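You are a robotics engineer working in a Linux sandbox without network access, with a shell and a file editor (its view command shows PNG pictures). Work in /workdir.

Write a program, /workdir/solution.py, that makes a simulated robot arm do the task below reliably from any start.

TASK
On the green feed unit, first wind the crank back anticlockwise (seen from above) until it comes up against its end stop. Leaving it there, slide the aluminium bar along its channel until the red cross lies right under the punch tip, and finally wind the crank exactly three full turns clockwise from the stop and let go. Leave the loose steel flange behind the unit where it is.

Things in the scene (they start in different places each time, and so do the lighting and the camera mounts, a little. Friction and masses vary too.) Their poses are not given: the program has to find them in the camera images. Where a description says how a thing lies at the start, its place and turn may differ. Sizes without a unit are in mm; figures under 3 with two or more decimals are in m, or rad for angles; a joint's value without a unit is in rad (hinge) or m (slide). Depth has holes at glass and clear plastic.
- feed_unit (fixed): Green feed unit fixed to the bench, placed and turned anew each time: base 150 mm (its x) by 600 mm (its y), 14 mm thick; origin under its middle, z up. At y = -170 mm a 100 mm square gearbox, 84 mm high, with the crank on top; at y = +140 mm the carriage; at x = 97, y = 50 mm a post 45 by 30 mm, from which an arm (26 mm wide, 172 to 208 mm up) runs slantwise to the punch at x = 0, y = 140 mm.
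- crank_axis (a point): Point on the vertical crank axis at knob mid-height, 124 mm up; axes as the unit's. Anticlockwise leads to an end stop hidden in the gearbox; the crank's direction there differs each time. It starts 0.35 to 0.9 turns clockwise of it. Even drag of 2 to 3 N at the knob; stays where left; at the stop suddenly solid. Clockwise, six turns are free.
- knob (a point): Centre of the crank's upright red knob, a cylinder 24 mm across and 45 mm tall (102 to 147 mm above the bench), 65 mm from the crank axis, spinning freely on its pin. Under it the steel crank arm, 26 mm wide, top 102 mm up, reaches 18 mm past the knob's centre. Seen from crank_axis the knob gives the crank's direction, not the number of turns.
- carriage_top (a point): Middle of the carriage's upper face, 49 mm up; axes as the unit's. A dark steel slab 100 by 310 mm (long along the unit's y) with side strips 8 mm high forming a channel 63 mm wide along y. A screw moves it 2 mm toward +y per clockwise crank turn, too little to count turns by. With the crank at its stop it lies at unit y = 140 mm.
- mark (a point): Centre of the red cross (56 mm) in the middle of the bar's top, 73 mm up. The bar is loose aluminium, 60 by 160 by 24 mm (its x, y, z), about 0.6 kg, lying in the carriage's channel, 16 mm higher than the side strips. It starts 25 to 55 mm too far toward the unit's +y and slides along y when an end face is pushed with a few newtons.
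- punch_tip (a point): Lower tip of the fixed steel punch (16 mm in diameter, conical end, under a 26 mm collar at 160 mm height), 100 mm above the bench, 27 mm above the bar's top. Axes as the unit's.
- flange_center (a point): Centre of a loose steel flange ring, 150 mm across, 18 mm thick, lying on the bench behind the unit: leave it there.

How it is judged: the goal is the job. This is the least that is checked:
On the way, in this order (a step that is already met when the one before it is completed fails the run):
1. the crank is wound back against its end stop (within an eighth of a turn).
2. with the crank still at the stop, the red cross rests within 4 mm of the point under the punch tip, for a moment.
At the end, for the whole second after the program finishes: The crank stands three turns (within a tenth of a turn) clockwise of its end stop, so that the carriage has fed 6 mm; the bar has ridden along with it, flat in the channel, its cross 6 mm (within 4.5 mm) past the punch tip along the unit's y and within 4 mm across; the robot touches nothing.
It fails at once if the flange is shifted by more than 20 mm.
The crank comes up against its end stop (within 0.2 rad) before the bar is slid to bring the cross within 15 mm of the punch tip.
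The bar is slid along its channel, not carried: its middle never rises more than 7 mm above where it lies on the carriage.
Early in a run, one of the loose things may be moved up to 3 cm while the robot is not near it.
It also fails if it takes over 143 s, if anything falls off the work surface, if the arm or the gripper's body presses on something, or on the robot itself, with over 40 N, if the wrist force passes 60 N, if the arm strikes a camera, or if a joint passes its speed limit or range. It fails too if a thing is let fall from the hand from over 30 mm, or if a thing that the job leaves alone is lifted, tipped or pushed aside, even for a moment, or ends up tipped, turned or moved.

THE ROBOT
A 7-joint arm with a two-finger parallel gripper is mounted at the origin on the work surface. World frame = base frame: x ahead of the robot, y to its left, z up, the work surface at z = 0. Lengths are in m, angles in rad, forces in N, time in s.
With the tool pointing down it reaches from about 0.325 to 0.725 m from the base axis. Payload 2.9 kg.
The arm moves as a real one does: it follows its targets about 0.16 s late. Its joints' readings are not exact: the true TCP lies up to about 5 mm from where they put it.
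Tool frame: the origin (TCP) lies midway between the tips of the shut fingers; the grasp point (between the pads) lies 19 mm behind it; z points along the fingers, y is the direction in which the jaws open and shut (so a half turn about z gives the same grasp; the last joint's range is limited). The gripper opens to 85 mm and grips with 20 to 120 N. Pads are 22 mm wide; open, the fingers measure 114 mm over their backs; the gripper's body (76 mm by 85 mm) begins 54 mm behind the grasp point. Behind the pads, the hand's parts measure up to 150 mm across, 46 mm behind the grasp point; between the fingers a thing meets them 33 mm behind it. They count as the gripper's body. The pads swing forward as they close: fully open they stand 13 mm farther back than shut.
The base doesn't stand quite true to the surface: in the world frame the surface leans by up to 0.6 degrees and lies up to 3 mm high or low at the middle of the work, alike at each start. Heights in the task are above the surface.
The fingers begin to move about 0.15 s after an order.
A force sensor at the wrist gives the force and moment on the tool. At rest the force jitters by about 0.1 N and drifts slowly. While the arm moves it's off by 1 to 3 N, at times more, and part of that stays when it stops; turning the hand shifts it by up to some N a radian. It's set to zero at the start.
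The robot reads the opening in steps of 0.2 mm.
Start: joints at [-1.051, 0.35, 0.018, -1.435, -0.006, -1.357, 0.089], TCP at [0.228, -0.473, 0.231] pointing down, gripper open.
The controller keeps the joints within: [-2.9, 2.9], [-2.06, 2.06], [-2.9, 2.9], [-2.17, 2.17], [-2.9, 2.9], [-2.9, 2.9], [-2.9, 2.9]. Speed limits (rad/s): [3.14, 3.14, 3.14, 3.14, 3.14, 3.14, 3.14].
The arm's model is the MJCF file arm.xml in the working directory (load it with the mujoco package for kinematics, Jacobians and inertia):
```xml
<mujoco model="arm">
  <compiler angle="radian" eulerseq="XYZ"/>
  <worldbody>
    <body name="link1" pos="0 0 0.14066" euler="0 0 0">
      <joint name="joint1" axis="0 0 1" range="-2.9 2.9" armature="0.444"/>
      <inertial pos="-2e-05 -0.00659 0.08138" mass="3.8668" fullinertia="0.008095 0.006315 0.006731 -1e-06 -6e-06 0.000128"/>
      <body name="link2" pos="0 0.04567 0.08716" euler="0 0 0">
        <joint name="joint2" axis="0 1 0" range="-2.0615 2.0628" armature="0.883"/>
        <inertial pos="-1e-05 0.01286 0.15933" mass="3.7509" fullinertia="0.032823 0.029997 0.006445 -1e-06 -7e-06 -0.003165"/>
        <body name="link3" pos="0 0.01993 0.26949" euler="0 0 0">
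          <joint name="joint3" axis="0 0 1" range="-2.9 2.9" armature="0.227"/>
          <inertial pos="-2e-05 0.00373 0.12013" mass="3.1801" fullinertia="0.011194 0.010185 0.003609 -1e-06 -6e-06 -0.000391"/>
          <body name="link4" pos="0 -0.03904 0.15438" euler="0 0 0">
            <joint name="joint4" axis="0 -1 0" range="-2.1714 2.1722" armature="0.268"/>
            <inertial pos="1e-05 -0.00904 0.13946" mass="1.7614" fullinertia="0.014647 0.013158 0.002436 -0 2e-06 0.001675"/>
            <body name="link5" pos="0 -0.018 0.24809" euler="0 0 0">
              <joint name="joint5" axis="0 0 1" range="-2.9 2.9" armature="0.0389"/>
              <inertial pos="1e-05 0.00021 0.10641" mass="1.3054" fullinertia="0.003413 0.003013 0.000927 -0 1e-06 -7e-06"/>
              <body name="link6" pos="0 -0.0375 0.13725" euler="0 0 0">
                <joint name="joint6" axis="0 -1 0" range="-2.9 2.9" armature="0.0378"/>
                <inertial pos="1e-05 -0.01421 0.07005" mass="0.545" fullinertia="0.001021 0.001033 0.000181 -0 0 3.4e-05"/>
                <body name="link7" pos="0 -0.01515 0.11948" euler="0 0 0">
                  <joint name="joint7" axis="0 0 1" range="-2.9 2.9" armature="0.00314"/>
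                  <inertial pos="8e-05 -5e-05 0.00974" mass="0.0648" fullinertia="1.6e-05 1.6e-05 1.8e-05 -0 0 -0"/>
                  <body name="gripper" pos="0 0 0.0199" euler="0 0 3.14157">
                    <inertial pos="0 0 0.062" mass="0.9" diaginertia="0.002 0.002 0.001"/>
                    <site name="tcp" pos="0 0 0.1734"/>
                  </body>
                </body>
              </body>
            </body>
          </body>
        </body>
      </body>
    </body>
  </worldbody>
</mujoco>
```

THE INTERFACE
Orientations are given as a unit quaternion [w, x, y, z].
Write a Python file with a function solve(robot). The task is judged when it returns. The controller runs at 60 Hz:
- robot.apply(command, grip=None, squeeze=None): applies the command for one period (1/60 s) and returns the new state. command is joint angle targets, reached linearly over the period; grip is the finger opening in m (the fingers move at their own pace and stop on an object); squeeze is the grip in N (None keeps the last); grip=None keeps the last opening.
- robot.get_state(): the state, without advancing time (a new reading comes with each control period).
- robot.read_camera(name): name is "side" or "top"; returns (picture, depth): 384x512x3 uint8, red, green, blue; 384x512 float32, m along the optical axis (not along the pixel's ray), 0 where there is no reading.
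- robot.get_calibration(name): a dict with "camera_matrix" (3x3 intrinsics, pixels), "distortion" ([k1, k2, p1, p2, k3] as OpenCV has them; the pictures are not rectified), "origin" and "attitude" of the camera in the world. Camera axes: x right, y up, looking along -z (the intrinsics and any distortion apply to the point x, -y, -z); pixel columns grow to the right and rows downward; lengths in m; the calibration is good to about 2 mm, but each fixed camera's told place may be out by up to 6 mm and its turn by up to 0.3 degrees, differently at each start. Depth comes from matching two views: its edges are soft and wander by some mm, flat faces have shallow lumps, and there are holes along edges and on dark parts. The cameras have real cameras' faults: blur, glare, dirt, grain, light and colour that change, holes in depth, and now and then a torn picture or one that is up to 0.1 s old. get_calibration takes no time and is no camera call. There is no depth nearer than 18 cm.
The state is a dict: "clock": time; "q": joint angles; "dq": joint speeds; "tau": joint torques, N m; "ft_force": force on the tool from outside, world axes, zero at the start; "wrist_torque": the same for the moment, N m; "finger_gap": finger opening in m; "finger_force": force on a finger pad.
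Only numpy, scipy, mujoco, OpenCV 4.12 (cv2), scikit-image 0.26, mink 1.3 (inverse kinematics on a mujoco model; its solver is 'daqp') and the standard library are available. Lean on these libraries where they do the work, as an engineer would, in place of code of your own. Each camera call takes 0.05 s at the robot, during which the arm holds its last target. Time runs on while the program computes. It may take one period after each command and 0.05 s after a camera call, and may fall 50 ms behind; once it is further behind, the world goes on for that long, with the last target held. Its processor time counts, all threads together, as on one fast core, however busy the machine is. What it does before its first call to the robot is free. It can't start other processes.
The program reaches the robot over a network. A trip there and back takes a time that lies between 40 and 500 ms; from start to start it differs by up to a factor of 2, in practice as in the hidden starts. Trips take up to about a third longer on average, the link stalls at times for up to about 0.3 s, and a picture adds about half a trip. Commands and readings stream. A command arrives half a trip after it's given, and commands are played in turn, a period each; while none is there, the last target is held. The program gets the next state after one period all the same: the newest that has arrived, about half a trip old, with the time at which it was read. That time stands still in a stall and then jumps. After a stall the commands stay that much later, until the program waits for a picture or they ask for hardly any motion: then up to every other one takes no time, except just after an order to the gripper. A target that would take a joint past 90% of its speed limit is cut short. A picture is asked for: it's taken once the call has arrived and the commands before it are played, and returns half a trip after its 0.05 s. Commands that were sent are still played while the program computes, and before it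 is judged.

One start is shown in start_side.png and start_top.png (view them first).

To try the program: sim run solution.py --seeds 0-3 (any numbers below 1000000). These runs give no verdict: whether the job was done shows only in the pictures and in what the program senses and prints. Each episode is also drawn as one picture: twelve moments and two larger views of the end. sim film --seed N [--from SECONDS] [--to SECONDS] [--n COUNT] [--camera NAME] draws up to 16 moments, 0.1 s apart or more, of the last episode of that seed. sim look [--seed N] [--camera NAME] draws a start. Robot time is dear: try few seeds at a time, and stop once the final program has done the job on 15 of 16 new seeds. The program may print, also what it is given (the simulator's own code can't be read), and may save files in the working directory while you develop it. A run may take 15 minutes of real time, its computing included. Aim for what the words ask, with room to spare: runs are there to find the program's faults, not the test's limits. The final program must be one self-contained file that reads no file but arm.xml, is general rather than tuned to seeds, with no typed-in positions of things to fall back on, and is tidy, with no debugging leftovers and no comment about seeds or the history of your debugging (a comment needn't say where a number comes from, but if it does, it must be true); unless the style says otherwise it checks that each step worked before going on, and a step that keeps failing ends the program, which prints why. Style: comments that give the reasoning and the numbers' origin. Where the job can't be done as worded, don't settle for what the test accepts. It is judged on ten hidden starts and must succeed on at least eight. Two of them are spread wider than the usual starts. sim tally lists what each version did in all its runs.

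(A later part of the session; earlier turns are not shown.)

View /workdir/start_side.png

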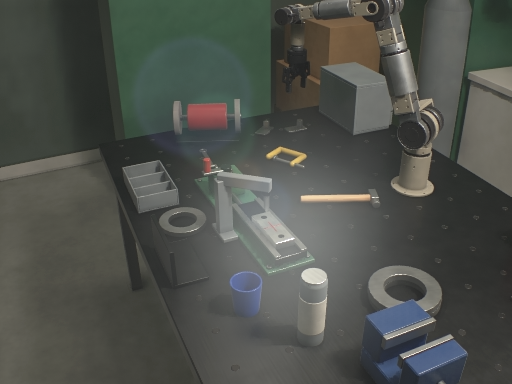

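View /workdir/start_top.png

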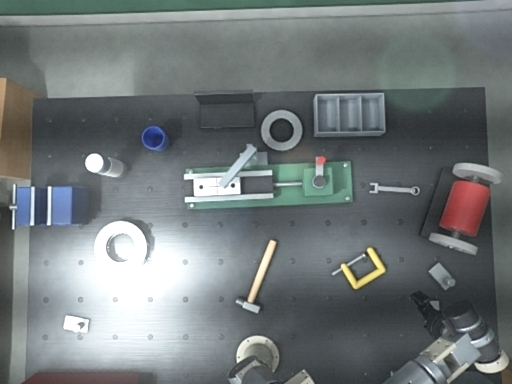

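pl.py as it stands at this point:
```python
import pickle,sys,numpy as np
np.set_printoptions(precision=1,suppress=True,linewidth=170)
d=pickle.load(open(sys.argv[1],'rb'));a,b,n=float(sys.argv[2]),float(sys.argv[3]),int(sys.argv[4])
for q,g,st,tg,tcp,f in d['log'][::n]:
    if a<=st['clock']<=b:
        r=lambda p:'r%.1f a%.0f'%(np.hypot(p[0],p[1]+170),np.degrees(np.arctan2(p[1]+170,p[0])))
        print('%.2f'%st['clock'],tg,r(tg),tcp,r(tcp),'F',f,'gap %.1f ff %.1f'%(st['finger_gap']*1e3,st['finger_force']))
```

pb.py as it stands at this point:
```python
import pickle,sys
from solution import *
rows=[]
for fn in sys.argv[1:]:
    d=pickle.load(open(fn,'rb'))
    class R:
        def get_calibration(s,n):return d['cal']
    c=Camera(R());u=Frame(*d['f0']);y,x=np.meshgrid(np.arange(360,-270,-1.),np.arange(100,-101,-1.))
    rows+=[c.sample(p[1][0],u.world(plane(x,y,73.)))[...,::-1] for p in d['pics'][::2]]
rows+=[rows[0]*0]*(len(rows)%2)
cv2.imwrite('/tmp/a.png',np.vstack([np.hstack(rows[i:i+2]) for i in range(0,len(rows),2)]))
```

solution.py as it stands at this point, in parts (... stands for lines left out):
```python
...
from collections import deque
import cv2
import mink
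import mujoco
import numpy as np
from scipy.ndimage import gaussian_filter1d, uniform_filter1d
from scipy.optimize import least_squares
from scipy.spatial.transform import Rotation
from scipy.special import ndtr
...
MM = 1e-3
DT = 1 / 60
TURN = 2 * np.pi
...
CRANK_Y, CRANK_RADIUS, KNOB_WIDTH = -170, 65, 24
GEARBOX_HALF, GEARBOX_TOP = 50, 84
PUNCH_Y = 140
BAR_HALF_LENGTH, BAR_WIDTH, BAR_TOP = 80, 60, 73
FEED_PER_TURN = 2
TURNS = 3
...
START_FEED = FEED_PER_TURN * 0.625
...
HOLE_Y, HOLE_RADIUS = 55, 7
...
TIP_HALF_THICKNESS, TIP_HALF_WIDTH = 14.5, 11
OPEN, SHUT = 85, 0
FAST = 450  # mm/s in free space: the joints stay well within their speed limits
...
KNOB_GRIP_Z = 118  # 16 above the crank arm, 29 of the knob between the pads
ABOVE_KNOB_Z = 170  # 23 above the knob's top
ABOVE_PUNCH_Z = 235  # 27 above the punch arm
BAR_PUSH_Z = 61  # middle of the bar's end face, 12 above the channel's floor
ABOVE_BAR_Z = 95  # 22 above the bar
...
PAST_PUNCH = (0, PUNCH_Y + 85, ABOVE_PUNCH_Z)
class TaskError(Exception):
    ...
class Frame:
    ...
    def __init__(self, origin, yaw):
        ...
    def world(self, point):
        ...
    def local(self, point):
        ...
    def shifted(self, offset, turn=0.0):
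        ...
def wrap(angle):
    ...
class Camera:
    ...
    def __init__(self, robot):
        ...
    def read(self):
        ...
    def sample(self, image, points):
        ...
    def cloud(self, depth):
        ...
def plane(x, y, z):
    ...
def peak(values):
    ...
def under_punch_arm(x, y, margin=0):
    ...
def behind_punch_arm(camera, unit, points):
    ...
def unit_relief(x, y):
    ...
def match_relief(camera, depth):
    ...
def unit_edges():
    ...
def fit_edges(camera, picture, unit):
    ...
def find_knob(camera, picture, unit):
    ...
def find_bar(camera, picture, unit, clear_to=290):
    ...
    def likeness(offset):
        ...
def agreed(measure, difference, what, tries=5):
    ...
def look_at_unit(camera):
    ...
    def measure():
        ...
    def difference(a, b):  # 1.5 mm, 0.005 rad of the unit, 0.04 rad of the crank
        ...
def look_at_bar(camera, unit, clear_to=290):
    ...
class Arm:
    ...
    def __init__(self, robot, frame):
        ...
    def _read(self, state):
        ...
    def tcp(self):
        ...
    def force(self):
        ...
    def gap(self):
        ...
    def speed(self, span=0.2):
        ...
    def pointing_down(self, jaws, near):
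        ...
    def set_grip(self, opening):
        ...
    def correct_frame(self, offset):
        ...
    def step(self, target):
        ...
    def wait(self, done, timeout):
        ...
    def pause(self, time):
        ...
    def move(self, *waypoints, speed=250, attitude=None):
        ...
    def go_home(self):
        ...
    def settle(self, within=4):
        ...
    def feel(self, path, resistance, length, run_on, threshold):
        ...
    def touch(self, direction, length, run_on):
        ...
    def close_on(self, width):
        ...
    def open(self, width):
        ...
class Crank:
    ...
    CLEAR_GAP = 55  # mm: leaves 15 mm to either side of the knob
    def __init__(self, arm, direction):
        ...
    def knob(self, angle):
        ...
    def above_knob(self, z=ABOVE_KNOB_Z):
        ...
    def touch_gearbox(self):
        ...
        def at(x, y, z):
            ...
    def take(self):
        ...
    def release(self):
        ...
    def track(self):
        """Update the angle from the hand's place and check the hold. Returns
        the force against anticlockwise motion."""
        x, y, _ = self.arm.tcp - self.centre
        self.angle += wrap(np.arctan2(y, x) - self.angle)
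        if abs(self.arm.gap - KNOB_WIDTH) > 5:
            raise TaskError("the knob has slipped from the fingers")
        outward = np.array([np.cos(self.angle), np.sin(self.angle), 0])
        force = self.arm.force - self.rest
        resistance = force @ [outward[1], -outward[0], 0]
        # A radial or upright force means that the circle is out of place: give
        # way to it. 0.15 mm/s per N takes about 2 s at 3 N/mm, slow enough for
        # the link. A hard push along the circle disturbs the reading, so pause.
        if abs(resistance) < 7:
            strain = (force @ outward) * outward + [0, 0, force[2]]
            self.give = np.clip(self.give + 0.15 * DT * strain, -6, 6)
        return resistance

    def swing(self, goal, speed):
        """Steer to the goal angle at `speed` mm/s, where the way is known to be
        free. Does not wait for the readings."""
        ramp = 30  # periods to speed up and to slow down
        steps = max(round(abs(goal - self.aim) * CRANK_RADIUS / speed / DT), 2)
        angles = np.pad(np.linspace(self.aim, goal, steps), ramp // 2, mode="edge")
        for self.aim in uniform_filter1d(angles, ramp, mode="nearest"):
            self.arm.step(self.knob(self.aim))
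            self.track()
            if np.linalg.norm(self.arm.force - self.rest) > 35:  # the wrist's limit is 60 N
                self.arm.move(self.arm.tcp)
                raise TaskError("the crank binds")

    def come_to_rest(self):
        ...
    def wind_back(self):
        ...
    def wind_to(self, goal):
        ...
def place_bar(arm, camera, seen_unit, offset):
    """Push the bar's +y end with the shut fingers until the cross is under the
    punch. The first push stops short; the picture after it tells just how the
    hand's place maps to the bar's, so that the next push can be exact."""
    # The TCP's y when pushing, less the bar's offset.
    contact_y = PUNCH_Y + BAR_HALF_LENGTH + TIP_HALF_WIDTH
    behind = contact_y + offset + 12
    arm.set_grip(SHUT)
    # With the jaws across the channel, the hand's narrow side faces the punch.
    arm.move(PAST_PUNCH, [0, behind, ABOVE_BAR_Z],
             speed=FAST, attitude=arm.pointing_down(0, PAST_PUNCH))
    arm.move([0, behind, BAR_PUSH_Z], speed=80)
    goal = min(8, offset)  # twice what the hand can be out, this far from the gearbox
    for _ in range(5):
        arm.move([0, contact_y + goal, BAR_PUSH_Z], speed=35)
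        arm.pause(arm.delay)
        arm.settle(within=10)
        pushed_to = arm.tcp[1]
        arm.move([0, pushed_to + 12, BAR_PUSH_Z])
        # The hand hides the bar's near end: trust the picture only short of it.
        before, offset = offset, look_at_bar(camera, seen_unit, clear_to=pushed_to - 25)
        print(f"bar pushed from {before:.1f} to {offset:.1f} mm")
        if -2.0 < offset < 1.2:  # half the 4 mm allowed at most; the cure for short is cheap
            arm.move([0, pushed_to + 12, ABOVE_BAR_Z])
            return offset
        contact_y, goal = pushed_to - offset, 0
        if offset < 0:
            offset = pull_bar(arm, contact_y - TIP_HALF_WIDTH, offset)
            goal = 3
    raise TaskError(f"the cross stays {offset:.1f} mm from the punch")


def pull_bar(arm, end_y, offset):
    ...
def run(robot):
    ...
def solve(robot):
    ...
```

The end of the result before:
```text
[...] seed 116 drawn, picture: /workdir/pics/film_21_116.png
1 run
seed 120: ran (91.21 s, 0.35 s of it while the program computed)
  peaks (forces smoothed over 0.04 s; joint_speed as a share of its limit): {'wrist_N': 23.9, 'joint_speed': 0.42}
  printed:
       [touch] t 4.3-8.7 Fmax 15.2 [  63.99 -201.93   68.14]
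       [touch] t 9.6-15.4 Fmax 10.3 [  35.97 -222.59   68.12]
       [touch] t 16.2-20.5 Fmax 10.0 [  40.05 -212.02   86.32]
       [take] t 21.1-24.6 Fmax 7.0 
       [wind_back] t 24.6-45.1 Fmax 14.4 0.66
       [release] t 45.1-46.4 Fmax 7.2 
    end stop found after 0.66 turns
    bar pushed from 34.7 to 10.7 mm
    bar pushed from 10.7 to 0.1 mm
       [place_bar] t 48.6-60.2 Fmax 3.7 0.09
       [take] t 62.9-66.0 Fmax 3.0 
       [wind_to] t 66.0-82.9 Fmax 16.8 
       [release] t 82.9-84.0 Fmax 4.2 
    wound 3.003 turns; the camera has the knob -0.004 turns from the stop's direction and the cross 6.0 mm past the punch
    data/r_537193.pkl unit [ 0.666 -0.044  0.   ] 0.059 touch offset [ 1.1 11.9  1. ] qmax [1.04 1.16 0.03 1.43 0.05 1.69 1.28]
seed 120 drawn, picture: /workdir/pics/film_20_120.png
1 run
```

```bash
cd /workdir; python pl.py data/r_553410.pkl 63.5 76 8; python - <<'E'
import pickle,numpy as np
for n in('553410','552088','537193'):
    d=pickle.load(open(f'data/r_{n}.pkl','rb'));L=[l for l in d['log'] if l[2]['finger_force']>30]
    F=np.array([l[5] for l in L]);k=np.argsort(-np.linalg.norm(F,axis=1))
    seen=[]
    for i in k:
        t=L[i][2]['clock']
        if all(abs(t-s)>1 for s in seen): seen.append(t);print(n,round(t,2),F[i].round(1),L[i][4].round(1))
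        if len(seen)>4:break
    P=np.array([l[4] for l in L[-800:]]);A=np.c_[2*P[:,:2],np.ones(len(P))];c=np.linalg.lstsq(A,(P[:,:2]**2).sum(1),rcond=None)[0];print('centre',c[:2],np.sqrt(c[2]+c[:2]@c[:2]))
E
```

```text
63.50 [  65.  -171.9  118. ] r65.0 a-2 [  64.9 -172.4  118.1] r64.9 a-2 F [-0.3  0.3 -0.1] gap 55.0 ff 0.0
63.62 [  65.  -171.9  118. ] r65.0 a-2 [  65.  -172.1  118. ] r65.0 a-2 F [-0.1  0.4 -0.1] gap 51.4 ff 0.0
63.74 [  65.  -171.9  118. ] r65.0 a-2 [  65.  -171.8  118. ] r65.1 a-2 F [-0.2  0.3  0.1] gap 33.0 ff 0.0
63.86 [  65.  -171.9  118. ] r65.0 a-2 [  65.3 -173.7  118.4] r65.4 a-3 F [ 0.1 -2.5  1.4] gap 22.7 ff 45.8
63.98 [  65.  -171.9  118. ] r65.0 a-2 [  65.3 -173.7  118.4] r65.4 a-3 F [-0.6 -1.9  1.2] gap 22.7 ff 45.7
64.12 [  64.9 -173.9  118. ] r65.0 a-3 [  65.4 -173.7  118.3] r65.5 a-3 F [-0.5 -2.3  1.2] gap 22.7 ff 45.7
64.26 [  64.5 -177.6  118. ] r65.0 a-7 [  65.3 -173.7  118.4] r65.5 a-3 F [-0.6 -2.1  1.1] gap 22.7 ff 45.7
64.39 [  63.4 -184.1  118.1] r65.0 a-13 [  65.4 -173.7  118.3] r65.5 a-3 F [-0.5 -2.3  1.1] gap 22.7 ff 45.7
64.52 [  60.7 -193.1  118.1] r65.0 a-21 [  65.3 -173.7  118.4] r65.4 a-3 F [ 0.5 -2.6  1.3] gap 22.7 ff 45.7
64.67 [  56.2 -202.8  118.1] r65.0 a-30 [  65.3 -173.7  118.2] r65.4 a-3 F [ 2.3 -1.9  4.7] gap 22.7 ff 46.0
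64.80 [  50.1 -211.5  118.3] r65.1 a-40 [  65.4 -173.9  118. ] r65.5 a-3 F [3.3 0.3 8.7] gap 22.7 ff 46.5
64.93 [  42.7 -219.1  118.5] r65.1 a-49 [  65.5 -173.9  117.9] r65.6 a-3 F [ 1.7 -1.   8.8] gap 22.7 ff 46.6
65.06 [  34.2 -225.4  118.6] r65.1 a-58 [  65.  -178.5  118. ] r65.5 a-7 F [5.5 2.5 8.9] gap 22.7 ff 46.5
65.19 [  24.8 -230.3  118.8] r65.2 a-68 [  62.9 -187.7  118.3] r65.3 a-16 F [10.7  1.   7.6] gap 22.7 ff 46.5
65.35 [  14.8 -233.5  119. ] r65.2 a-77 [  58.5 -199.9  118. ] r65.7 a-27 F [ 8.7 -0.3 12.6] gap 22.9 ff 47.0
65.47 [   4.4 -235.1  119.2] r65.3 a-86 [  52.7 -209.2  118.1] r65.7 a-37 F [ 9.6 -2.5 11.8] gap 22.9 ff 46.9
65.61 [  -6.2 -235.   119.5] r65.3 a-95 [  43.8 -218.9  118.2] r65.7 a-48 F [ 8.6 -4.3 11.1] gap 22.9 ff 46.9
65.76 [ -16.6 -233.1  119.7] r65.2 a-105 [  32.1 -227.7  117.9] r66.1 a-61 F [ 3.1 -2.8 13.5] gap 22.9 ff 47.2
65.88 [ -26.5 -229.5  119.9] r65.1 a-114 [  23.6 -231.6  118.1] r65.9 a-69 F [ 4.  -2.9 12.3] gap 22.9 ff 46.9
66.01 [ -35.8 -224.3  120.2] r65.0 a-123 [  14.5 -234.2  118.2] r65.8 a-77 F [ 3.9 -4.7 11.4] gap 22.9 ff 46.9
66.13 [ -44.  -217.6  120.4] r64.9 a-133 [   4.1 -235.7  118.3] r65.8 a-86 F [ 2.9 -3.8 11.3] gap 22.9 ff 46.9
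66.26 [ -51.1 -209.7  120.6] r64.7 a-142 [  -6.3 -235.5  118.3] r65.8 a-95 F [ 2.8 -3.1 10.7] gap 22.9 ff 46.8
66.41 [ -56.8 -200.7  120.8] r64.5 a-152 [ -18.3 -233.1  118.4] r65.7 a-106 F [ 1.5 -3.4 10. ] gap 22.9 ff 46.7
66.53 [ -60.9 -190.9  121. ] r64.4 a-161 [ -27.2 -229.7  118.4] r65.6 a-115 F [ 1.5 -3.1  9.1] gap 22.7 ff 46.6
66.64 [ -63.4 -180.6  121.2] r64.2 a-171 [ -35.4 -225.2  118.4] r65.6 a-123 F [ 1.  -2.5  8.4] gap 22.7 ff 46.5
66.82 [ -64.1 -170.   121.4] r64.1 a180 [ -45.7 -216.9  118.5] r65.5 a-134 F [ 1.1 -2.2  6.9] gap 22.7 ff 46.4
66.89 [ -63.1 -159.4  121.5] r63.9 a170 [ -49.3 -213.   118.5] r65.5 a-139 F [ 0.8 -2.4  7.3] gap 22.7 ff 46.3
67.06 [ -60.3 -149.1  121.6] r63.8 a161 [ -56.7 -202.4  118.6] r65.3 a-150 F [ 0.8 -2.8  5.7] gap 22.7 ff 46.2
67.22 [ -55.9 -139.4  121.7] r63.8 a151 [ -61.9 -190.3  118.6] r65.2 a-162 F [-0.  -1.8  4.6] gap 22.7 ff 46.1
67.34 [ -50.  -130.5  121.8] r63.7 a142 [ -64.1 -181.   118.8] r65.0 a-170 F [ 0.5 -2.3  0.5] gap 22.7 ff 45.6
67.48 [ -42.6 -122.7  121.7] r63.7 a132 [ -64.7 -167.5  119.1] r64.7 a178 F [ 1. -3. -4.] gap 22.7 ff 45.1
67.58 [ -34.1 -116.3  121.6] r63.7 a122 [ -63.7 -159.5  119.2] r64.6 a171 F [ 1.2 -3.2 -6.2] gap 22.7 ff 44.8
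67.76 [ -24.6 -111.3  121.4] r63.7 a113 [ -59.3 -145.1  119.5] r64.3 a157 F [  4.4  -4.6 -13.7] gap 22.7 ff 44.2
67.85 [ -14.4 -108.   121.1] r63.7 a103 [ -56.6 -139.4  119.5] r64.3 a152 F [  7.4  -6.4 -17.7] gap 22.7 ff 43.5
67.97 [  -3.6 -106.4  120.6] r63.7 a93 [ -53.4 -134.3  119.9] r64.2 a146 F [ 11.7 -11.  -28.5] gap 22.7 ff 42.6
68.14 [   7.2 -106.6  120.1] r63.8 a83 [ -46.9 -126.5  119.8] r64.0 a137 F [  4.8  -7.9 -23. ] gap 22.7 ff 43.2
68.26 [  17.9 -108.5  119.7] r64.0 a74 [ -40.6 -120.8  119.7] r63.8 a130 F [  1.6  -6.5 -20.5] gap 22.7 ff 43.5
68.42 [  28.  -112.1  119.3] r64.3 a64 [ -29.9 -113.8  119.5] r63.7 a118 F [ -0.4  -5.3 -16.3] gap 22.7 ff 43.9
68.47 [  37.4 -117.3  119. ] r64.6 a55 [ -25.5 -111.7  119.5] r63.7 a114 F [ -1.2  -4.9 -15.6] gap 22.7 ff 44.0
68.63 [  45.8 -123.9  118.7] r65.0 a45 [ -13.5 -107.9  119.4] r63.6 a102 F [ -3.3  -3.1 -13.3] gap 22.7 ff 44.1
68.83 [  53.1 -131.9  118.4] r65.3 a36 [   7.  -106.7  119.2] r63.7 a84 F [ -3.5  -3.3 -13.6] gap 22.7 ff 44.1
68.89 [  58.9 -140.9  118.2] r65.7 a26 [  12.4 -107.5  119.2] r63.7 a79 F [ -3.9  -2.8 -12.8] gap 22.7 ff 44.1
69.08 [  63.2 -150.7  117.9] r66.0 a17 [  27. -112.  119.] r64.0 a65 F [ -4.6  -3.6 -11.3] gap 22.7 ff 44.2
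69.23 [  65.8 -161.1  117.7] r66.3 a8 [  37.9 -118.2  118.9] r64.2 a54 F [-5.7 -2.5 -9.8] gap 22.7 ff 44.5
69.34 [  66.6 -171.9  117.5] r66.6 a-2 [  44.5 -123.5  118.8] r64.4 a46 F [-6.2 -1.9 -8.7] gap 22.7 ff 44.7
69.49 [  65.7 -182.6  117.4] r66.9 a-11 [  52.4 -132.2  118.6] r64.7 a36 F [-6.4 -1.2 -7.7] gap 22.7 ff 44.8
69.62 [  63.  -193.   117.2] r67.1 a-20 [  58.  -140.7  118.5] r65.0 a27 F [-8.  -0.3 -6.1] gap 22.7 ff 45.0
69.76 [  58.6 -202.9  117.1] r67.2 a-29 [  62.  -149.6  118.4] r65.3 a18 F [-9.1 -0.1 -4.3] gap 22.7 ff 45.1
69.88 [  52.7 -211.9  117. ] r67.3 a-38 [  64.3 -157.3  118.2] r65.6 a11 F [-9.6  0.3 -2.7] gap 22.7 ff 45.3
70.03 [  45.4 -219.8  117. ] r67.4 a-48 [  65.7 -168.4  118.2] r65.7 a1 F [-9.7  3.  -1.9] gap 22.7 ff 45.3
70.16 [  36.8 -226.4  117. ] r67.4 a-57 [  65.4 -177.9  118.3] r65.9 a-7 F [-8.4  3.5 -1.9] gap 22.7 ff 45.4
70.30 [  27.3 -231.6  116.9] r67.4 a-66 [  64.  -185.6  118.4] r65.9 a-14 F [-6.5  3.9 -2.3] gap 22.7 ff 45.4
70.42 [  17.2 -235.1  116.9] r67.4 a-75 [  62.2 -191.6  118.4] r65.9 a-19 F [-3.6  3.2 -2.2] gap 22.7 ff 45.4
70.55 [   6.6 -237.   116.9] r67.3 a-84 [  58.6 -200.6  118. ] r66.2 a-28 F [-3.5  4.4  4.3] gap 22.7 ff 46.1
70.70 [  -4.1 -237.1  117. ] r67.2 a-94 [  51.9 -210.8  118.2] r66.0 a-38 F [1.5 3.  5.4] gap 22.7 ff 46.2
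70.83 [ -14.7 -235.5  117.1] r67.1 a-103 [  43.4 -219.8  118.3] r66.0 a-49 F [1.2 2.4 4.8] gap 22.7 ff 46.2
70.91 [ -24.8 -232.2  117.2] r67.0 a-112 [  37.8 -224.   118.5] r65.9 a-55 F [3.7 0.4 4.7] gap 22.7 ff 46.1
71.09 [ -34.3 -227.3  117.3] r66.8 a-121 [  21.1 -232.4  118.5] r65.9 a-71 F [3.3 0.  5.2] gap 22.7 ff 46.2
71.22 [ -42.8 -221.   117.4] r66.6 a-130 [  10.9 -234.9  118.5] r65.8 a-81 F [ 2.9 -1.6  4.8] gap 22.7 ff 46.2
71.34 [ -50.2 -213.3  117.5] r66.3 a-139 [   0.2 -235.8  118.5] r65.8 a-90 F [ 3.2 -0.7  4.7] gap 22.7 ff 46.2
71.47 [ -56.2 -204.5  117.5] r65.9 a-148 [ -11.1 -234.8  118.5] r65.7 a-100 F [ 2.7 -1.2  4.2] gap 22.7 ff 46.2
71.62 [ -60.7 -194.8  117.6] r65.5 a-158 [ -22.7 -231.6  118.5] r65.7 a-110 F [ 2.4 -0.8  4.8] gap 22.7 ff 46.3
71.77 [ -63.5 -184.5  117.7] r65.1 a-167 [ -33.8 -226.2  118.5] r65.6 a-121 F [ 3.1 -1.   5.1] gap 22.7 ff 46.3
71.79 [ -64.6 -173.9  117.8] r64.7 a-177 [ -36.6 -224.4  118.5] r65.6 a-124 F [ 2.8 -0.8  5. ] gap 22.7 ff 46.3
72.01 [ -64.  -163.2  117.9] r64.3 a174 [ -44.1 -218.6  118.4] r65.6 a-132 F [ 2.9 -0.3  4.9] gap 22.7 ff 46.2
72.15 [ -61.6 -152.8  118. ] r64.0 a164 [ -55.6 -204.5  118.4] r65.5 a-148 F [ 2.9 -1.2  4.3] gap 22.7 ff 46.2
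72.25 [ -57.5 -142.9  118.1] r63.6 a155 [ -59.3 -197.7  118.4] r65.4 a-155 F [ 3.2 -1.5  4.8] gap 22.7 ff 46.1
72.40 [ -51.9 -133.8  118.2] r63.3 a145 [ -63.1 -187.   118.3] r65.4 a-165 F [ 3.4 -2.1  4.2] gap 22.7 ff 46.2
72.54 [ -44.9 -125.8  118.3] r63.0 a135 [ -65.  -175.6  118.4] r65.2 a-175 F [ 1.3 -1.9  4.6] gap 22.7 ff 46.2
72.58 [ -36.6 -119.   118.4] r62.8 a126 [ -65.1 -171.6  118.4] r65.1 a-179 F [ 1.2 -2.1  4.9] gap 22.7 ff 46.2
72.78 [ -27.4 -113.6  118.5] r62.7 a116 [ -63.9 -158.8  118.4] r64.9 a170 F [-0.4 -1.9  4.8] gap 22.7 ff 46.2
72.93 [ -17.4 -109.8  118.5] r62.7 a106 [ -61.5 -149.5  118.4] r64.8 a162 F [-1.8 -2.7  4.2] gap 22.7 ff 46.1
73.08 [  -7.  -107.7  118.6] r62.7 a96 [ -56.2 -138.4  118.6] r64.5 a151 F [-1.2 -2.6 -0.7] gap 22.7 ff 45.7
73.18 [   3.7 -107.4  118.6] r62.7 a87 [ -50.9 -130.7  118.6] r64.3 a142 F [-2.5 -2.   0.9] gap 22.7 ff 45.8
73.31 [  14.3 -108.8  118.6] r62.9 a77 [ -41.9 -121.4  118.5] r64.1 a131 F [-2.4 -0.8  2.4] gap 22.7 ff 45.9
73.45 [  24.5 -111.8  118.7] r63.1 a67 [ -31.2 -114.2  118.5] r64.0 a119 F [-2.5 -0.7  3.5] gap 22.7 ff 46.0
73.61 [  34.  -116.6  118.8] r63.3 a58 [ -19.1 -109.   118.4] r63.9 a107 F [-3.  -0.9  3.7] gap 22.7 ff 46.0
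73.75 [  42.7 -122.8  118.8] r63.6 a48 [  -7.8 -106.6  118.4] r63.9 a97 F [-2.4 -1.5  3.5] gap 22.7 ff 46.0
73.88 [  50.2 -130.4  118.9] r64.0 a38 [   2.8 -106.1  118.3] r63.9 a88 F [-3.5 -1.3  3.7] gap 22.7 ff 46.0
74.02 [  56.4 -139.1  118.9] r64.3 a29 [  13.2 -107.4  118.3] r64.0 a78 F [-2.2 -1.2  3.1] gap 22.7 ff 46.0
74.15 [  61.1 -148.8  119. ] r64.7 a19 [  23.2 -110.2  118.2] r64.2 a69 F [-4.  -1.6  1.4] gap 22.7 ff 45.8
74.21 [  64.1 -159.   119. ] r65.0 a10 [  28.6 -112.5  118.2] r64.3 a64 F [-3.8 -1.4  1.1] gap 22.7 ff 45.7
74.34 [  65.4 -169.7  119. ] r65.4 a0 [  37.7 -117.8  118.2] r64.4 a54 F [-4.  -0.5  1.3] gap 22.7 ff 45.7
74.47 [  64.9 -180.4  119. ] r65.8 a-9 [  44.9 -123.6  118.2] r64.6 a46 F [-5.5 -0.7  0.6] gap 22.7 ff 45.6
74.69 [  62.7 -190.9  119.1] r66.1 a-18 [  54.8 -135.2  118.2] r64.9 a32 F [-5.8 -0.4  0.1] gap 22.7 ff 45.6
74.81 [  58.8 -200.9  119.1] r66.4 a-28 [  58.2 -140.7  118.1] r65.1 a27 F [-6.6 -0.3  1.5] gap 22.7 ff 45.6
74.96 [  53.3 -210.2  119.1] r66.7 a-37 [  62.4 -150.4  118. ] r65.4 a17 F [-7.1  1.2  2.2] gap 22.7 ff 45.6
75.05 [  46.3 -218.4  119.2] r67.0 a-46 [  64.3 -157.3  118.1] r65.5 a11 F [-6.1  1.5  2. ] gap 22.7 ff 45.7
75.23 [  38.1 -225.3  119.2] r67.2 a-55 [  65.7 -171.   118.1] r65.7 a-1 F [-5.9  2.7  1.3] gap 22.7 ff 45.8
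75.35 [  28.9 -230.9  119.2] r67.4 a-65 [  65.4 -178.   118.1] r65.9 a-7 F [-6.3  3.7  1.5] gap 22.7 ff 45.8
75.47 [  18.8 -234.8  119.2] r67.5 a-74 [  64.5 -183.4  118.2] r65.9 a-12 F [-4.3  4.9  1. ] gap 22.7 ff 45.7
75.62 [   8.4 -237.1  119.3] r67.7 a-83 [  60.3 -196.5  118.3] r65.9 a-24 F [-0.7  3.8  0.8] gap 22.7 ff 45.7
75.69 [  -2.3 -237.7  119.4] r67.7 a-92 [  56.8 -204.1  117.9] r66.2 a-31 F [-1.9  4.6  7.3] gap 22.7 ff 46.4
75.82 [ -13.  -236.4  119.5] r67.7 a-101 [  50.4 -213.   118. ] r66.3 a-41 F [-1.4  4.6  7.3] gap 22.7 ff 46.3
553410 67.97 [ 11.7 -11.  -28.5] [ -53.4 -134.3  119.9]
553410 43.15 [  6.4 -20.6  -2.8] [  66.4 -171.7  118.9]
553410 65.4 [ 9.2 -1.9 13.3] [  56.5 -203.5  118. ]
553410 69.03 [ -4.1  -3.6 -13.2] [  19.5 -109.2  119.1]
553410 77.28 [ 9.7  3.6 -8. ] [ -53.2 -208.3  119. ]
centre [   0.43897684 -171.08380692] 65.128508172884
552088 56.63 [  6.4  -8.8 -25.3] [ -51.9 -129.3  119.8]
552088 30.12 [21.2 -6.6 -6.8] [  18.  -106.4  118.2]
552088 66.92 [  1.5  -4.7 -15.5] [ -52.8 -130.5  119.4]
552088 25.72 [  2.8  -0.7 -15.1] [  54.5 -132.6  118.9]
552088 59.22 [-8.5  9.6  6.8] [  54.5 -205.1  117.9]
centre [  -0.23379547 -168.87188702] 65.08217010152767
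537193 70.24 [ -1.5  -5.  -16. ] [ -15.7 -108.7  119. ]
537193 67.02 [ 6.8  0.9 15. ] [  59.4 -201.6  117.4]
537193 25.41 [-0.6  0.7 14.4] [  -4.1 -106.1  117.4]
537193 44.29 [ -6.8  -5.5 -11. ] [  62.3 -199.8  119.3]
537193 74.87 [  0.5  -4.3 -11.9] [ -48.5 -129.9  118.9]
centre [   1.79899795 -171.08106392] 65.10861452771874
```

```bash
cd /workdir; cat > ed.py <<'E'
s=open('solution.py').read()
def rep(a,b):
    global s
    assert s.count(a)==1,(s.count(a),a); s=s.replace(a,b)
def between(a,b,new):
    global s
    i=s.index(a); j=s.index(b,i); s=s[:i]+new+s[j:]
between("        # A radial or upright","        return resistance",'''        # A radial or upright force means that the circle is out of place: give
        # way to it. 0.15 mm/s per N takes about 2 s at 3 N/mm, slow enough for
        # the link; upright, the arm is some three times as stiff, so it gives
        # less. A hard push along the circle disturbs the reading: pause then.
        if abs(resistance) < 7:
            velocity = 0.15 * (force @ outward) * outward + [0, 0, 0.04 * force[2]]
            self.give = np.clip(self.give + velocity * DT, [-6, -6, -2], [6, 6, 2])
''')
rep("self.rest) > 35:","self.rest) > 45:")
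open('solution.py','w').write(s)
E
python ed.py; cat solution.py wrap.py | sed 's/goal = min(8, offset)/goal = -7/' > t2.py; sim run t2.py --seeds 116; sed -n '/^def place_bar/,$p' solution.py
```

```text
seed 116: ran (89.85 s, 0.38 s of it while the program computed)
  peaks (forces smoothed over 0.04 s; joint_speed as a share of its limit): {'wrist_N': 23.76, 'joint_speed': 0.28}
  printed:
       [touch] t 4.2-8.6 Fmax 12.5 [  63.05 -202.18   68.11]
       [touch] t 9.4-14.3 Fmax 8.8 [  36.   -236.51   68.11]
       [touch] t 15.1-19.5 Fmax 11.6 [  40.02 -211.98   85.54]
       [take] t 20.1-23.6 Fmax 12.6 
       [wind_back] t 23.6-43.6 Fmax 23.4 0.68
       [release] t 43.6-45.0 Fmax 23.2 
    end stop found after 0.68 turns
    bar pushed from 38.4 to -4.9 mm
       [pull_bar] t 56.0-66.4 Fmax 18.8 10
    bar pushed from 10.0 to -3.8 mm
       [pull_bar] t 69.8-80.3 Fmax 20.4 10
    bar pushed from 10.0 to -3.6 mm
    Stopped: the bar has gone too far and the fingers cannot take it
    data/r_553410.pkl unit [0.514 0.08  0.   ] 0.181 touch offset [ 2.  -2.   1.5] qmax [1.04 0.77 0.   1.72 0.01 1.43 1.13]
seed 116 drawn, picture: /workdir/pics/film_22_116.png
1 run
def place_bar(arm, camera, seen_unit, offset):
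    """Push the bar's +y end with the shut fingers until the cross is under the
    punch. The first push stops short; the picture after it tells just how the
    hand's place maps to the bar's, so that the next push can be exact."""
    # The TCP's y when pushing, less the bar's offset.
    contact_y = PUNCH_Y + BAR_HALF_LENGTH + TIP_HALF_WIDTH
    behind = contact_y + offset + 12
    arm.set_grip(SHUT)
    # With the jaws across the channel, the hand's narrow side faces the punch.
    arm.move(PAST_PUNCH, [0, behind, ABOVE_BAR_Z],
             speed=FAST, attitude=arm.pointing_down(0, PAST_PUNCH))
    arm.move([0, behind, BAR_PUSH_Z], speed=80)
    goal = min(8, offset)  # twice what the hand can be out, this far from the gearbox
    for _ in range(5):
        arm.move([0, contact_y + goal, BAR_PUSH_Z], speed=35)
        arm.pause(arm.delay)
        arm.settle(within=10)
        pushed_to = arm.tcp[1]
        arm.move([0, pushed_to + 12, BAR_PUSH_Z])
        # The hand hides the bar's near end: trust the picture only short of it.
        before, offset = offset, look_at_bar(camera, seen_unit, clear_to=pushed_to - 25)
        print(f"bar pushed from {before:.1f} to {offset:.1f} mm")
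        if -2.0 < offset < 1.2:  # half the 4 mm allowed at most; the cure for short is cheap
            arm.move([0, pushed_to + 12, ABOVE_BAR_Z])
            return offset
        contact_y, goal = pushed_to - offset, 0
        if offset < 0:
            offset = pull_bar(arm, contact_y - TIP_HALF_WIDTH, offset)
            goal = 3
    raise TaskError(f"the cross stays {offset:.1f} mm from the punch")


def pull_bar(arm, end_y, offset):
    """Draw a bar that has gone too far back to 10 mm short, by the sides of its
    end, which lies at y = end_y + offset. Leaves the shut fingers behind it."""
    goal = 10
    grip_z = BAR_TOP - 12  # open this wide, the pads end some mm above the TCP
    # Only half a pad overlaps the bar, to keep the hand clear of the punch arm.
    arm.move(np.r_[arm.target[:2], ABOVE_BAR_Z])
    arm.open(OPEN)
    arm.move([0, end_y + offset, ABOVE_BAR_Z], [0, end_y + offset, grip_z], speed=80)
    arm.settle()
    if not arm.close_on(BAR_WIDTH):
        raise TaskError("the bar has gone too far and the fingers cannot take it")
    arm.move([0, end_y + goal, grip_z], speed=35)
    arm.open(OPEN)
    behind = end_y + goal + TIP_HALF_WIDTH + 12
    arm.move([0, end_y + goal, ABOVE_BAR_Z], [0, behind, ABOVE_BAR_Z])
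    arm.close_on(0)
    arm.move([0, behind, BAR_PUSH_Z], speed=80)
    return goal


def run(robot):
    camera = Camera(robot)
    seen_unit, direction = look_at_unit(camera)
    # The bench is at z = 0 to within 5 mm; the camera's idea of it is no better.
    arm = Arm(robot, Frame([*seen_unit.origin[:2], 0], seen_unit.yaw))
    crank = Crank(arm, direction)
    crank.touch_gearbox()

    crank.take()
    turns_back = crank.wind_back()
    stop = crank.angle
    crank.release()
    print(f"end stop found after {turns_back:.2f} turns")
    # The unit's y was taken from the carriage, whose feed is only now known.
    seen_unit = seen_unit.shifted([0, START_FEED - FEED_PER_TURN * turns_back, 0])

    # The bar is looked at only now, as it may have been moved early on; the
    # wrist, large in the picture, first steps aside, past the gearbox.
    arm.move([-60, CRANK_Y - 70, ABOVE_PUNCH_Z], speed=FAST)
    place_bar(arm, camera, seen_unit, look_at_bar(camera, seen_unit))

    arm.set_grip(Crank.CLEAR_GAP)
    arm.move(PAST_PUNCH, speed=FAST)
    arm.move(crank.above_knob(ABOVE_PUNCH_Z), speed=FAST, attitude=crank.attitude)
    crank.take()
    crank.wind_to(stop - TURNS * TURN)
    turns = (stop - crank.angle) / TURN
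    crank.release()

    arm.move(crank.above_knob(ABOVE_PUNCH_Z))
    arm.go_home()
    seen, _ = agreed(lambda: find_knob(camera, camera.read()[0], seen_unit),
                     lambda a, b: abs(wrap(a - b)) / 0.04, "where the knob is")
    miss, offset = wrap(stop - seen) / TURN, look_at_bar(camera, seen_unit)
    print(f"wound {turns:.3f} turns; the camera has the knob {miss:+.3f} turns from "
          f"the stop's direction and the cross {offset:.1f} mm past the punch")
    if abs(turns - TURNS) > 0.05 or abs(miss) > 0.05 or abs(offset - TURNS * FEED_PER_TURN) > 3:
        raise TaskError("the final check finds the crank or the bar out of place")


def solve(robot):
    try:
        run(robot)
    except TaskError as error:
        print(f"Stopped: {error}")
```

```bash
cd /workdir; python pl.py data/r_553410.pkl 56 70 12; python pl.py data/r_553410.pkl 42.5 45.2 6; python pb.py data/r_553410.pkl
```

View /tmp/a.png

```text
56.16 [  0.  236.3  78.4] r406.3 a90 [ -0.4 237.2  61. ] r407.2 a90 F [-0.5  0.4  0.2] gap 0.0 ff 0.0
56.38 [  0.  236.3  95. ] r406.3 a90 [ -0.5 237.4  61. ] r407.4 a90 F [-0.5  0.2  0. ] gap 0.0 ff 0.0
56.60 [  0.  236.3  95. ] r406.3 a90 [ -1.  237.2  61.5] r407.2 a90 F [-0.7  0.4 -0.2] gap 0.0 ff 0.0
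56.73 [  0.  236.3  95. ] r406.3 a90 [ -1.9 236.   64.9] r406.0 a90 F [-0.6  0.5 -1.5] gap 0.0 ff 0.0
57.00 [  0.  236.3  95. ] r406.3 a90 [  0.1 236.6  92.7] r406.6 a90 F [-0.4  0.2  0.2] gap 2.4 ff 0.0
57.21 [  0.  236.3  95. ] r406.3 a90 [ -0.2 236.3  94.4] r406.3 a90 F [-0.6  0.1  0.1] gap 33.2 ff 0.0
57.41 [  0.  236.3  95. ] r406.3 a90 [ -0.1 236.4  94.8] r406.4 a90 F [-0.5  0.1  0.1] gap 63.0 ff 0.0
57.61 [  0.  235.6  95. ] r405.6 a90 [ -0.1 236.4  94.9] r406.4 a90 F [-0.6  0.3  0.1] gap 85.0 ff 0.0
57.81 [  0.  223.7  95. ] r393.7 a90 [  0.1 236.   95. ] r406.0 a90 F [-0.6  0.2  0. ] gap 85.0 ff 0.0
57.99 [  0.  213.5  94.5] r383.5 a90 [  0.  236.1  95. ] r406.1 a90 F [-0.6  0.4  0. ] gap 85.0 ff 0.0
58.21 [  0.  213.3  86. ] r383.3 a90 [  1.3 233.9  96.4] r403.9 a90 F [-0.6  0.9  0.1] gap 85.0 ff 0.0
58.36 [  0.  213.3  70.6] r383.3 a90 [  1.8 223.4  96.6] r393.4 a90 F [-0.2  0.5  0. ] gap 85.0 ff 0.0
58.62 [  0.  213.3  61.6] r383.3 a90 [  2.2 210.   94. ] r380.0 a90 F [-0.9  0.2 -0.1] gap 85.0 ff 0.0
58.77 [  0.  213.3  61. ] r383.3 a90 [  1.4 211.9  91.9] r381.9 a90 F [-0.7  0.2  0.4] gap 85.0 ff 0.0
58.99 [  0.  213.3  61. ] r383.3 a90 [  0.2 214.1  77.4] r384.1 a90 F [-0.8  0.3 -0. ] gap 85.0 ff 0.0
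59.22 [  0.  213.3  61. ] r383.3 a90 [  0.1 213.   65.6] r383.0 a90 F [-1.  -0.4 -0.2] gap 85.0 ff 0.0
59.41 [  0.  213.3  61. ] r383.3 a90 [  0.1 213.1  61.4] r383.1 a90 F [-0.6  0.3 -0.1] gap 85.0 ff 0.0
59.56 [  0.  213.3  61. ] r383.3 a90 [  0.1 213.1  61.2] r383.1 a90 F [-0.6  0.3 -0. ] gap 85.0 ff 0.0
59.77 [  0.  213.3  61. ] r383.3 a90 [  0.1 213.1  61.1] r383.1 a90 F [-0.6  0.2 -0. ] gap 85.0 ff 0.0
60.02 [  0.  213.3  61. ] r383.3 a90 [  0.  213.2  61. ] r383.2 a90 F [-0.5  0.2 -0. ] gap 80.5 ff 0.0
60.20 [  0.  213.3  61. ] r383.3 a90 [ -0.5 213.7  61.6] r383.7 a90 F [-6.6 -3.4  2.4] gap 58.0 ff 43.1
60.42 [  0.  213.3  61. ] r383.3 a90 [ -0.1 214.1  61.6] r384.1 a90 F [0.1 0.2 6.9] gap 58.0 ff 43.3
60.60 [  0.  215.2  61. ] r385.2 a90 [ -0.1 214.1  61.5] r384.1 a90 F [-0.   0.1  7.9] gap 58.0 ff 43.4
60.77 [  0.  221.4  61. ] r391.4 a90 [ -0.1 214.1  61.5] r384.1 a90 F [0.  0.1 7.8] gap 58.0 ff 43.4
60.91 [  0. 227.  61.] r397.0 a90 [ -0.1 214.1  61.5] r384.1 a90 F [-0.   0.3  7.8] gap 58.0 ff 43.4
61.16 [  0.  228.2  61. ] r398.2 a90 [ -0.1 214.1  61.5] r384.1 a90 F [-0.  -0.2  8.8] gap 58.0 ff 43.6
61.35 [  0.  228.2  61. ] r398.2 a90 [  0.2 214.2  61.4] r384.2 a90 F [-5.  -1.7 15.7] gap 58.0 ff 44.2
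61.61 [  0.  228.2  61. ] r398.2 a90 [  0.3 214.2  61.4] r384.2 a90 F [-8.2 -4.2 15.9] gap 58.0 ff 44.2
61.73 [  0.  228.2  61. ] r398.2 a90 [  0.4 214.7  61.4] r384.7 a90 F [-8.3 -4.8 16. ] gap 58.0 ff 44.2
61.98 [  0.  228.2  63.9] r398.2 a90 [ -2.6 229.6  59.4] r399.6 a90 F [-1.2  2.1  0.3] gap 84.6 ff 0.0
62.20 [  0.  230.3  92.6] r400.3 a90 [  0.1 227.3  60.4] r397.3 a90 F [-0.9  0.2  0. ] gap 85.0 ff 0.0
62.38 [  0. 251.  95.] r421.0 a90 [  0.4 227.8  60.7] r397.8 a90 F [-0.8  0.2 -0. ] gap 85.0 ff 0.0
62.61 [  0.  251.2  95. ] r421.2 a90 [ -1.7 228.4  65.3] r398.4 a90 F [-1.   0.2 -1.8] gap 85.0 ff 0.0
62.81 [  0.  251.2  95. ] r421.2 a90 [  1.1 231.3  88.7] r401.3 a90 F [-0.3 -0.7  1.1] gap 85.0 ff 0.0
62.97 [  0.  251.2  95. ] r421.2 a90 [ -0.8 251.2  96.2] r421.2 a90 F [0.1 0.  0.2] gap 85.0 ff 0.0
63.21 [  0.  251.2  95. ] r421.2 a90 [  0.4 251.   97. ] r421.0 a90 F [-0.5  0.1 -0. ] gap 59.9 ff 0.0
63.40 [  0.  251.2  95. ] r421.2 a90 [  0.6 250.1  95.7] r420.1 a90 F [-0.6  0.  -0.2] gap 30.4 ff 0.0
63.60 [  0.  251.2  95. ] r421.2 a90 [  0.3 250.4  95.1] r420.4 a90 F [-0.6  0.1 -0.1] gap 0.5 ff 0.0
63.79 [  0.  251.2  95. ] r421.2 a90 [  0.  251.1  95. ] r421.1 a90 F [-0.6  0.2 -0. ] gap 0.0 ff 0.0
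63.96 [  0.  251.2  95. ] r421.2 a90 [ -0.3 251.7  95. ] r421.7 a90 F [-0.6  0.1 -0.1] gap 0.0 ff 0.0
64.17 [  0.  251.2  95. ] r421.2 a90 [ -0.6 252.5  95. ] r422.5 a90 F [-0.6  0.2 -0. ] gap 0.0 ff 0.0
64.38 [  0.  251.2  95. ] r421.2 a90 [ -1.  253.3  95. ] r423.3 a90 F [-0.5  0.  -0.1] gap 0.0 ff 0.0
64.60 [  0.  251.2  95. ] r421.2 a90 [ -1.3 254.1  95. ] r424.1 a90 F [-0.5  0.3 -0.3] gap 0.0 ff 0.0
64.79 [  0.  251.2  95. ] r421.2 a90 [ -1.7 254.8  95. ] r424.8 a90 F [-0.7  0.2  0. ] gap 0.0 ff 0.0
64.97 [  0.  251.2  95. ] r421.2 a90 [ -1.8 255.   95. ] r425.0 a90 F [-0.5 -0.  -0. ] gap 0.0 ff 0.0
65.17 [  0.  251.2  95. ] r421.2 a90 [ -1.8 255.1  95. ] r425.1 a90 F [-0.5  0.2 -0. ] gap 0.0 ff 0.0
65.40 [  0.  251.2  95. ] r421.2 a90 [ -1.8 255.1  95. ] r425.1 a90 F [-0.4  0.1  0.1] gap 0.0 ff 0.0
65.59 [  0.  251.2  95. ] r421.2 a90 [ -1.8 255.1  95. ] r425.1 a90 F [-0.7  0.4 -0. ] gap 0.0 ff 0.0
65.81 [  0.  251.2  92.8] r421.2 a90 [ -1.8 255.1  95. ] r425.1 a90 F [-0.6  0.2 -0.1] gap 0.0 ff 0.0
65.99 [  0.  251.2  80.5] r421.2 a90 [ -1.8 255.1  95. ] r425.1 a90 F [-0.6  0.2  0.1] gap 0.0 ff 0.0
66.17 [  0.  251.2  66.1] r421.2 a90 [ -1.8 255.1  95. ] r425.1 a90 F [-0.5  0.2 -0.1] gap 0.0 ff 0.0
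66.39 [  0.  251.2  61. ] r421.2 a90 [ -1.4 255.3  93. ] r425.3 a90 F [-0.9  0.2  0.6] gap 0.0 ff 0.0
66.56 [  0.  250.5  61. ] r420.5 a90 [  0.8 254.2  84.4] r424.2 a90 F [-0.6  0.1  0.4] gap 0.0 ff 0.0
66.80 [  0.  246.4  61. ] r416.4 a90 [  0.1 251.6  67.6] r421.6 a90 F [-0.9 -0.  -0.2] gap 0.0 ff 0.0
66.94 [  0.  239.7  61. ] r409.7 a90 [  0.2 251.2  63. ] r421.2 a90 F [-0.7 -0.  -0.1] gap 0.0 ff 0.0
67.21 [  0.  234.1  61. ] r404.1 a90 [  0.1 250.6  61.1] r420.6 a90 F [-0.6  0.4  0.1] gap 0.0 ff 0.0
67.41 [  0.  232.2  61. ] r402.2 a90 [ -0.4 246.8  59.3] r416.8 a90 F [-0.5  0.5 -0.3] gap 0.0 ff 0.0
67.56 [  0.  232.2  61. ] r402.2 a90 [ -0.9 241.8  57.5] r411.8 a90 F [-0.7  0.  -0.2] gap 0.0 ff 0.0
67.77 [  0.  232.2  61. ] r402.2 a90 [ -0.3 235.5  59.6] r405.5 a90 F [-0.3 -0.1 -0.1] gap 0.0 ff 0.0
67.95 [  0.  232.2  61. ] r402.2 a90 [ -0.  232.8  60.6] r402.8 a90 F [-0.7  0.  -0.1] gap 0.0 ff 0.0
68.17 [  0.  233.8  61. ] r403.8 a90 [  0.  232.2  60.9] r402.2 a90 F [-0.5  0.1 -0.1] gap 0.0 ff 0.0
68.40 [  0.  244.2  61. ] r414.2 a90 [  0.  232.2  61. ] r402.2 a90 F [-0.6  0.2 -0.2] gap 0.0 ff 0.0
70.00 [  0.  244.2  78.4] r414.2 a90 [ -0.3 245.   61. ] r415.0 a90 F [-0.6  0.2 -0.1] gap 0.0 ff 0.0
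42.55 [  65.3 -158.9  118.4] r66.2 a10 [  66.8 -173.3  118.1] r66.9 a-3 F [ 6.5 -5.5  7.4] gap 22.9 ff 46.2
42.67 [  65.1 -157.8  118.5] r66.2 a11 [  66.7 -173.2  118.2] r66.8 a-3 F [ 7.7 -6.2  6.4] gap 22.9 ff 46.0
42.77 [  64.9 -156.6  118.5] r66.3 a12 [  66.6 -173.2  118.3] r66.7 a-3 F [ 8.4 -6.8  5.6] gap 22.9 ff 45.9
42.87 [  64.7 -155.5  118.5] r66.3 a13 [  66.5 -173.   118.4] r66.6 a-3 F [ 9.5 -7.8  4.8] gap 22.9 ff 45.8
42.98 [  65.  -158.2  118.5] r66.0 a10 [  66.5 -172.8  118.4] r66.5 a-2 F [10.  -9.6  4.2] gap 22.9 ff 45.8
43.08 [  66.5 -170.4  118.5] r66.5 a-0 [  66.4 -172.7  118.5] r66.5 a-2 F [ 10.6 -11.1   3.6] gap 22.9 ff 45.8
43.18 [  67.3 -176.8  118.5] r67.6 a-6 [  66.4 -172.5  118.6] r66.4 a-2 F [ 11.2 -12.7   3. ] gap 22.9 ff 45.8
43.28 [  67.3 -176.9  118.5] r67.6 a-6 [  66.3 -172.4  118.7] r66.3 a-2 F [ 11.9 -14.4   2.4] gap 22.9 ff 45.8
43.32 [  67.3 -176.9  118.5] r67.6 a-6 [  66.3 -172.3  118.7] r66.3 a-2 F [ 12.1 -14.7   2.2] gap 22.9 ff 45.7
43.42 [  67.3 -176.9  118.5] r67.6 a-6 [  66.2 -172.2  118.8] r66.2 a-2 F [ 13.1 -15.7   1.3] gap 22.9 ff 45.7
43.56 [  67.3 -176.9  118.5] r67.6 a-6 [  66.1 -172.   118.9] r66.1 a-2 F [ 14.4 -17.8   0.4] gap 22.9 ff 45.5
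43.63 [  67.3 -176.9  118.5] r67.6 a-6 [  66.1 -171.9  118.9] r66.1 a-2 F [ 14.7 -18.    0.1] gap 22.9 ff 45.5
43.63 [  67.3 -176.9  118.5] r67.6 a-6 [  66.1 -171.9  118.9] r66.1 a-2 F [ 14.7 -18.    0.1] gap 22.9 ff 45.5
43.87 [  67.3 -176.9  118.5] r67.6 a-6 [  66.6 -173.3  118.6] r66.6 a-3 F [ 6.3 -3.5  0.6] gap 22.9 ff 45.3
43.98 [  67.3 -176.9  118.5] r67.6 a-6 [  66.7 -173.7  118.4] r66.8 a-3 F [ 4.6 -0.4  2. ] gap 22.9 ff 45.4
44.08 [  67.3 -176.9  118.5] r67.6 a-6 [  66.7 -173.7  118.4] r66.8 a-3 F [ 3.4 -0.8  1.2] gap 22.9 ff 45.4
44.14 [  67.3 -176.9  118.5] r67.6 a-6 [  66.8 -173.7  118.3] r66.9 a-3 F [ 2.9 -0.2  1.6] gap 22.9 ff 45.4
44.23 [  67.3 -176.9  118.5] r67.6 a-6 [  66.9 -173.8  118.3] r67.0 a-3 F [1.8 0.2 1.8] gap 22.9 ff 45.4
44.31 [  67.3 -176.9  118.5] r67.6 a-6 [  66.9 -173.8  118.2] r67.0 a-3 F [1.2 0.3 2.1] gap 22.9 ff 45.5
44.46 [  67.3 -176.9  118.5] r67.6 a-6 [  66.2 -173.7  117.6] r66.4 a-3 F [-0.3  0.7 -0. ] gap 36.1 ff 0.0
44.58 [  67.3 -176.8  119.1] r67.6 a-6 [  66.  -174.6  117.6] r66.2 a-4 F [-0.1  0.5  0.2] gap 54.2 ff 0.0
44.67 [  66.8 -175.8  129.5] r67.0 a-5 [  66.2 -175.7  118. ] r66.4 a-5 F [-0.2  0.5 -0. ] gap 55.0 ff 0.0
44.79 [  65.9 -173.8  150. ] r66.0 a-3 [  66.  -176.6  118.1] r66.4 a-6 F [-0.2  0.4  0.1] gap 55.0 ff 0.0
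44.89 [  65.1 -172.2  166.4] r65.2 a-2 [  65.9 -177.5  118.2] r66.3 a-6 F [-0.5  0.4  0.1] gap 55.0 ff 0.0
44.98 [  65.  -171.9  170. ] r65.0 a-2 [  65.8 -177.8  118.2] r66.3 a-7 F [-0.4  0.5  0.2] gap 55.0 ff 0.0
45.09 [  62.8 -173.1  171.1] r62.9 a-3 [  65.9 -178.   118.4] r66.4 a-7 F [-0.4  0.5  0.1] gap 55.0 ff 0.0
45.17 [  51.  -179.5  177.3] r51.9 a-11 [  65.5 -177.9  119.5] r65.9 a-7 F [-0.3  0.5  0.1] gap 55.0 ff 0.0
```

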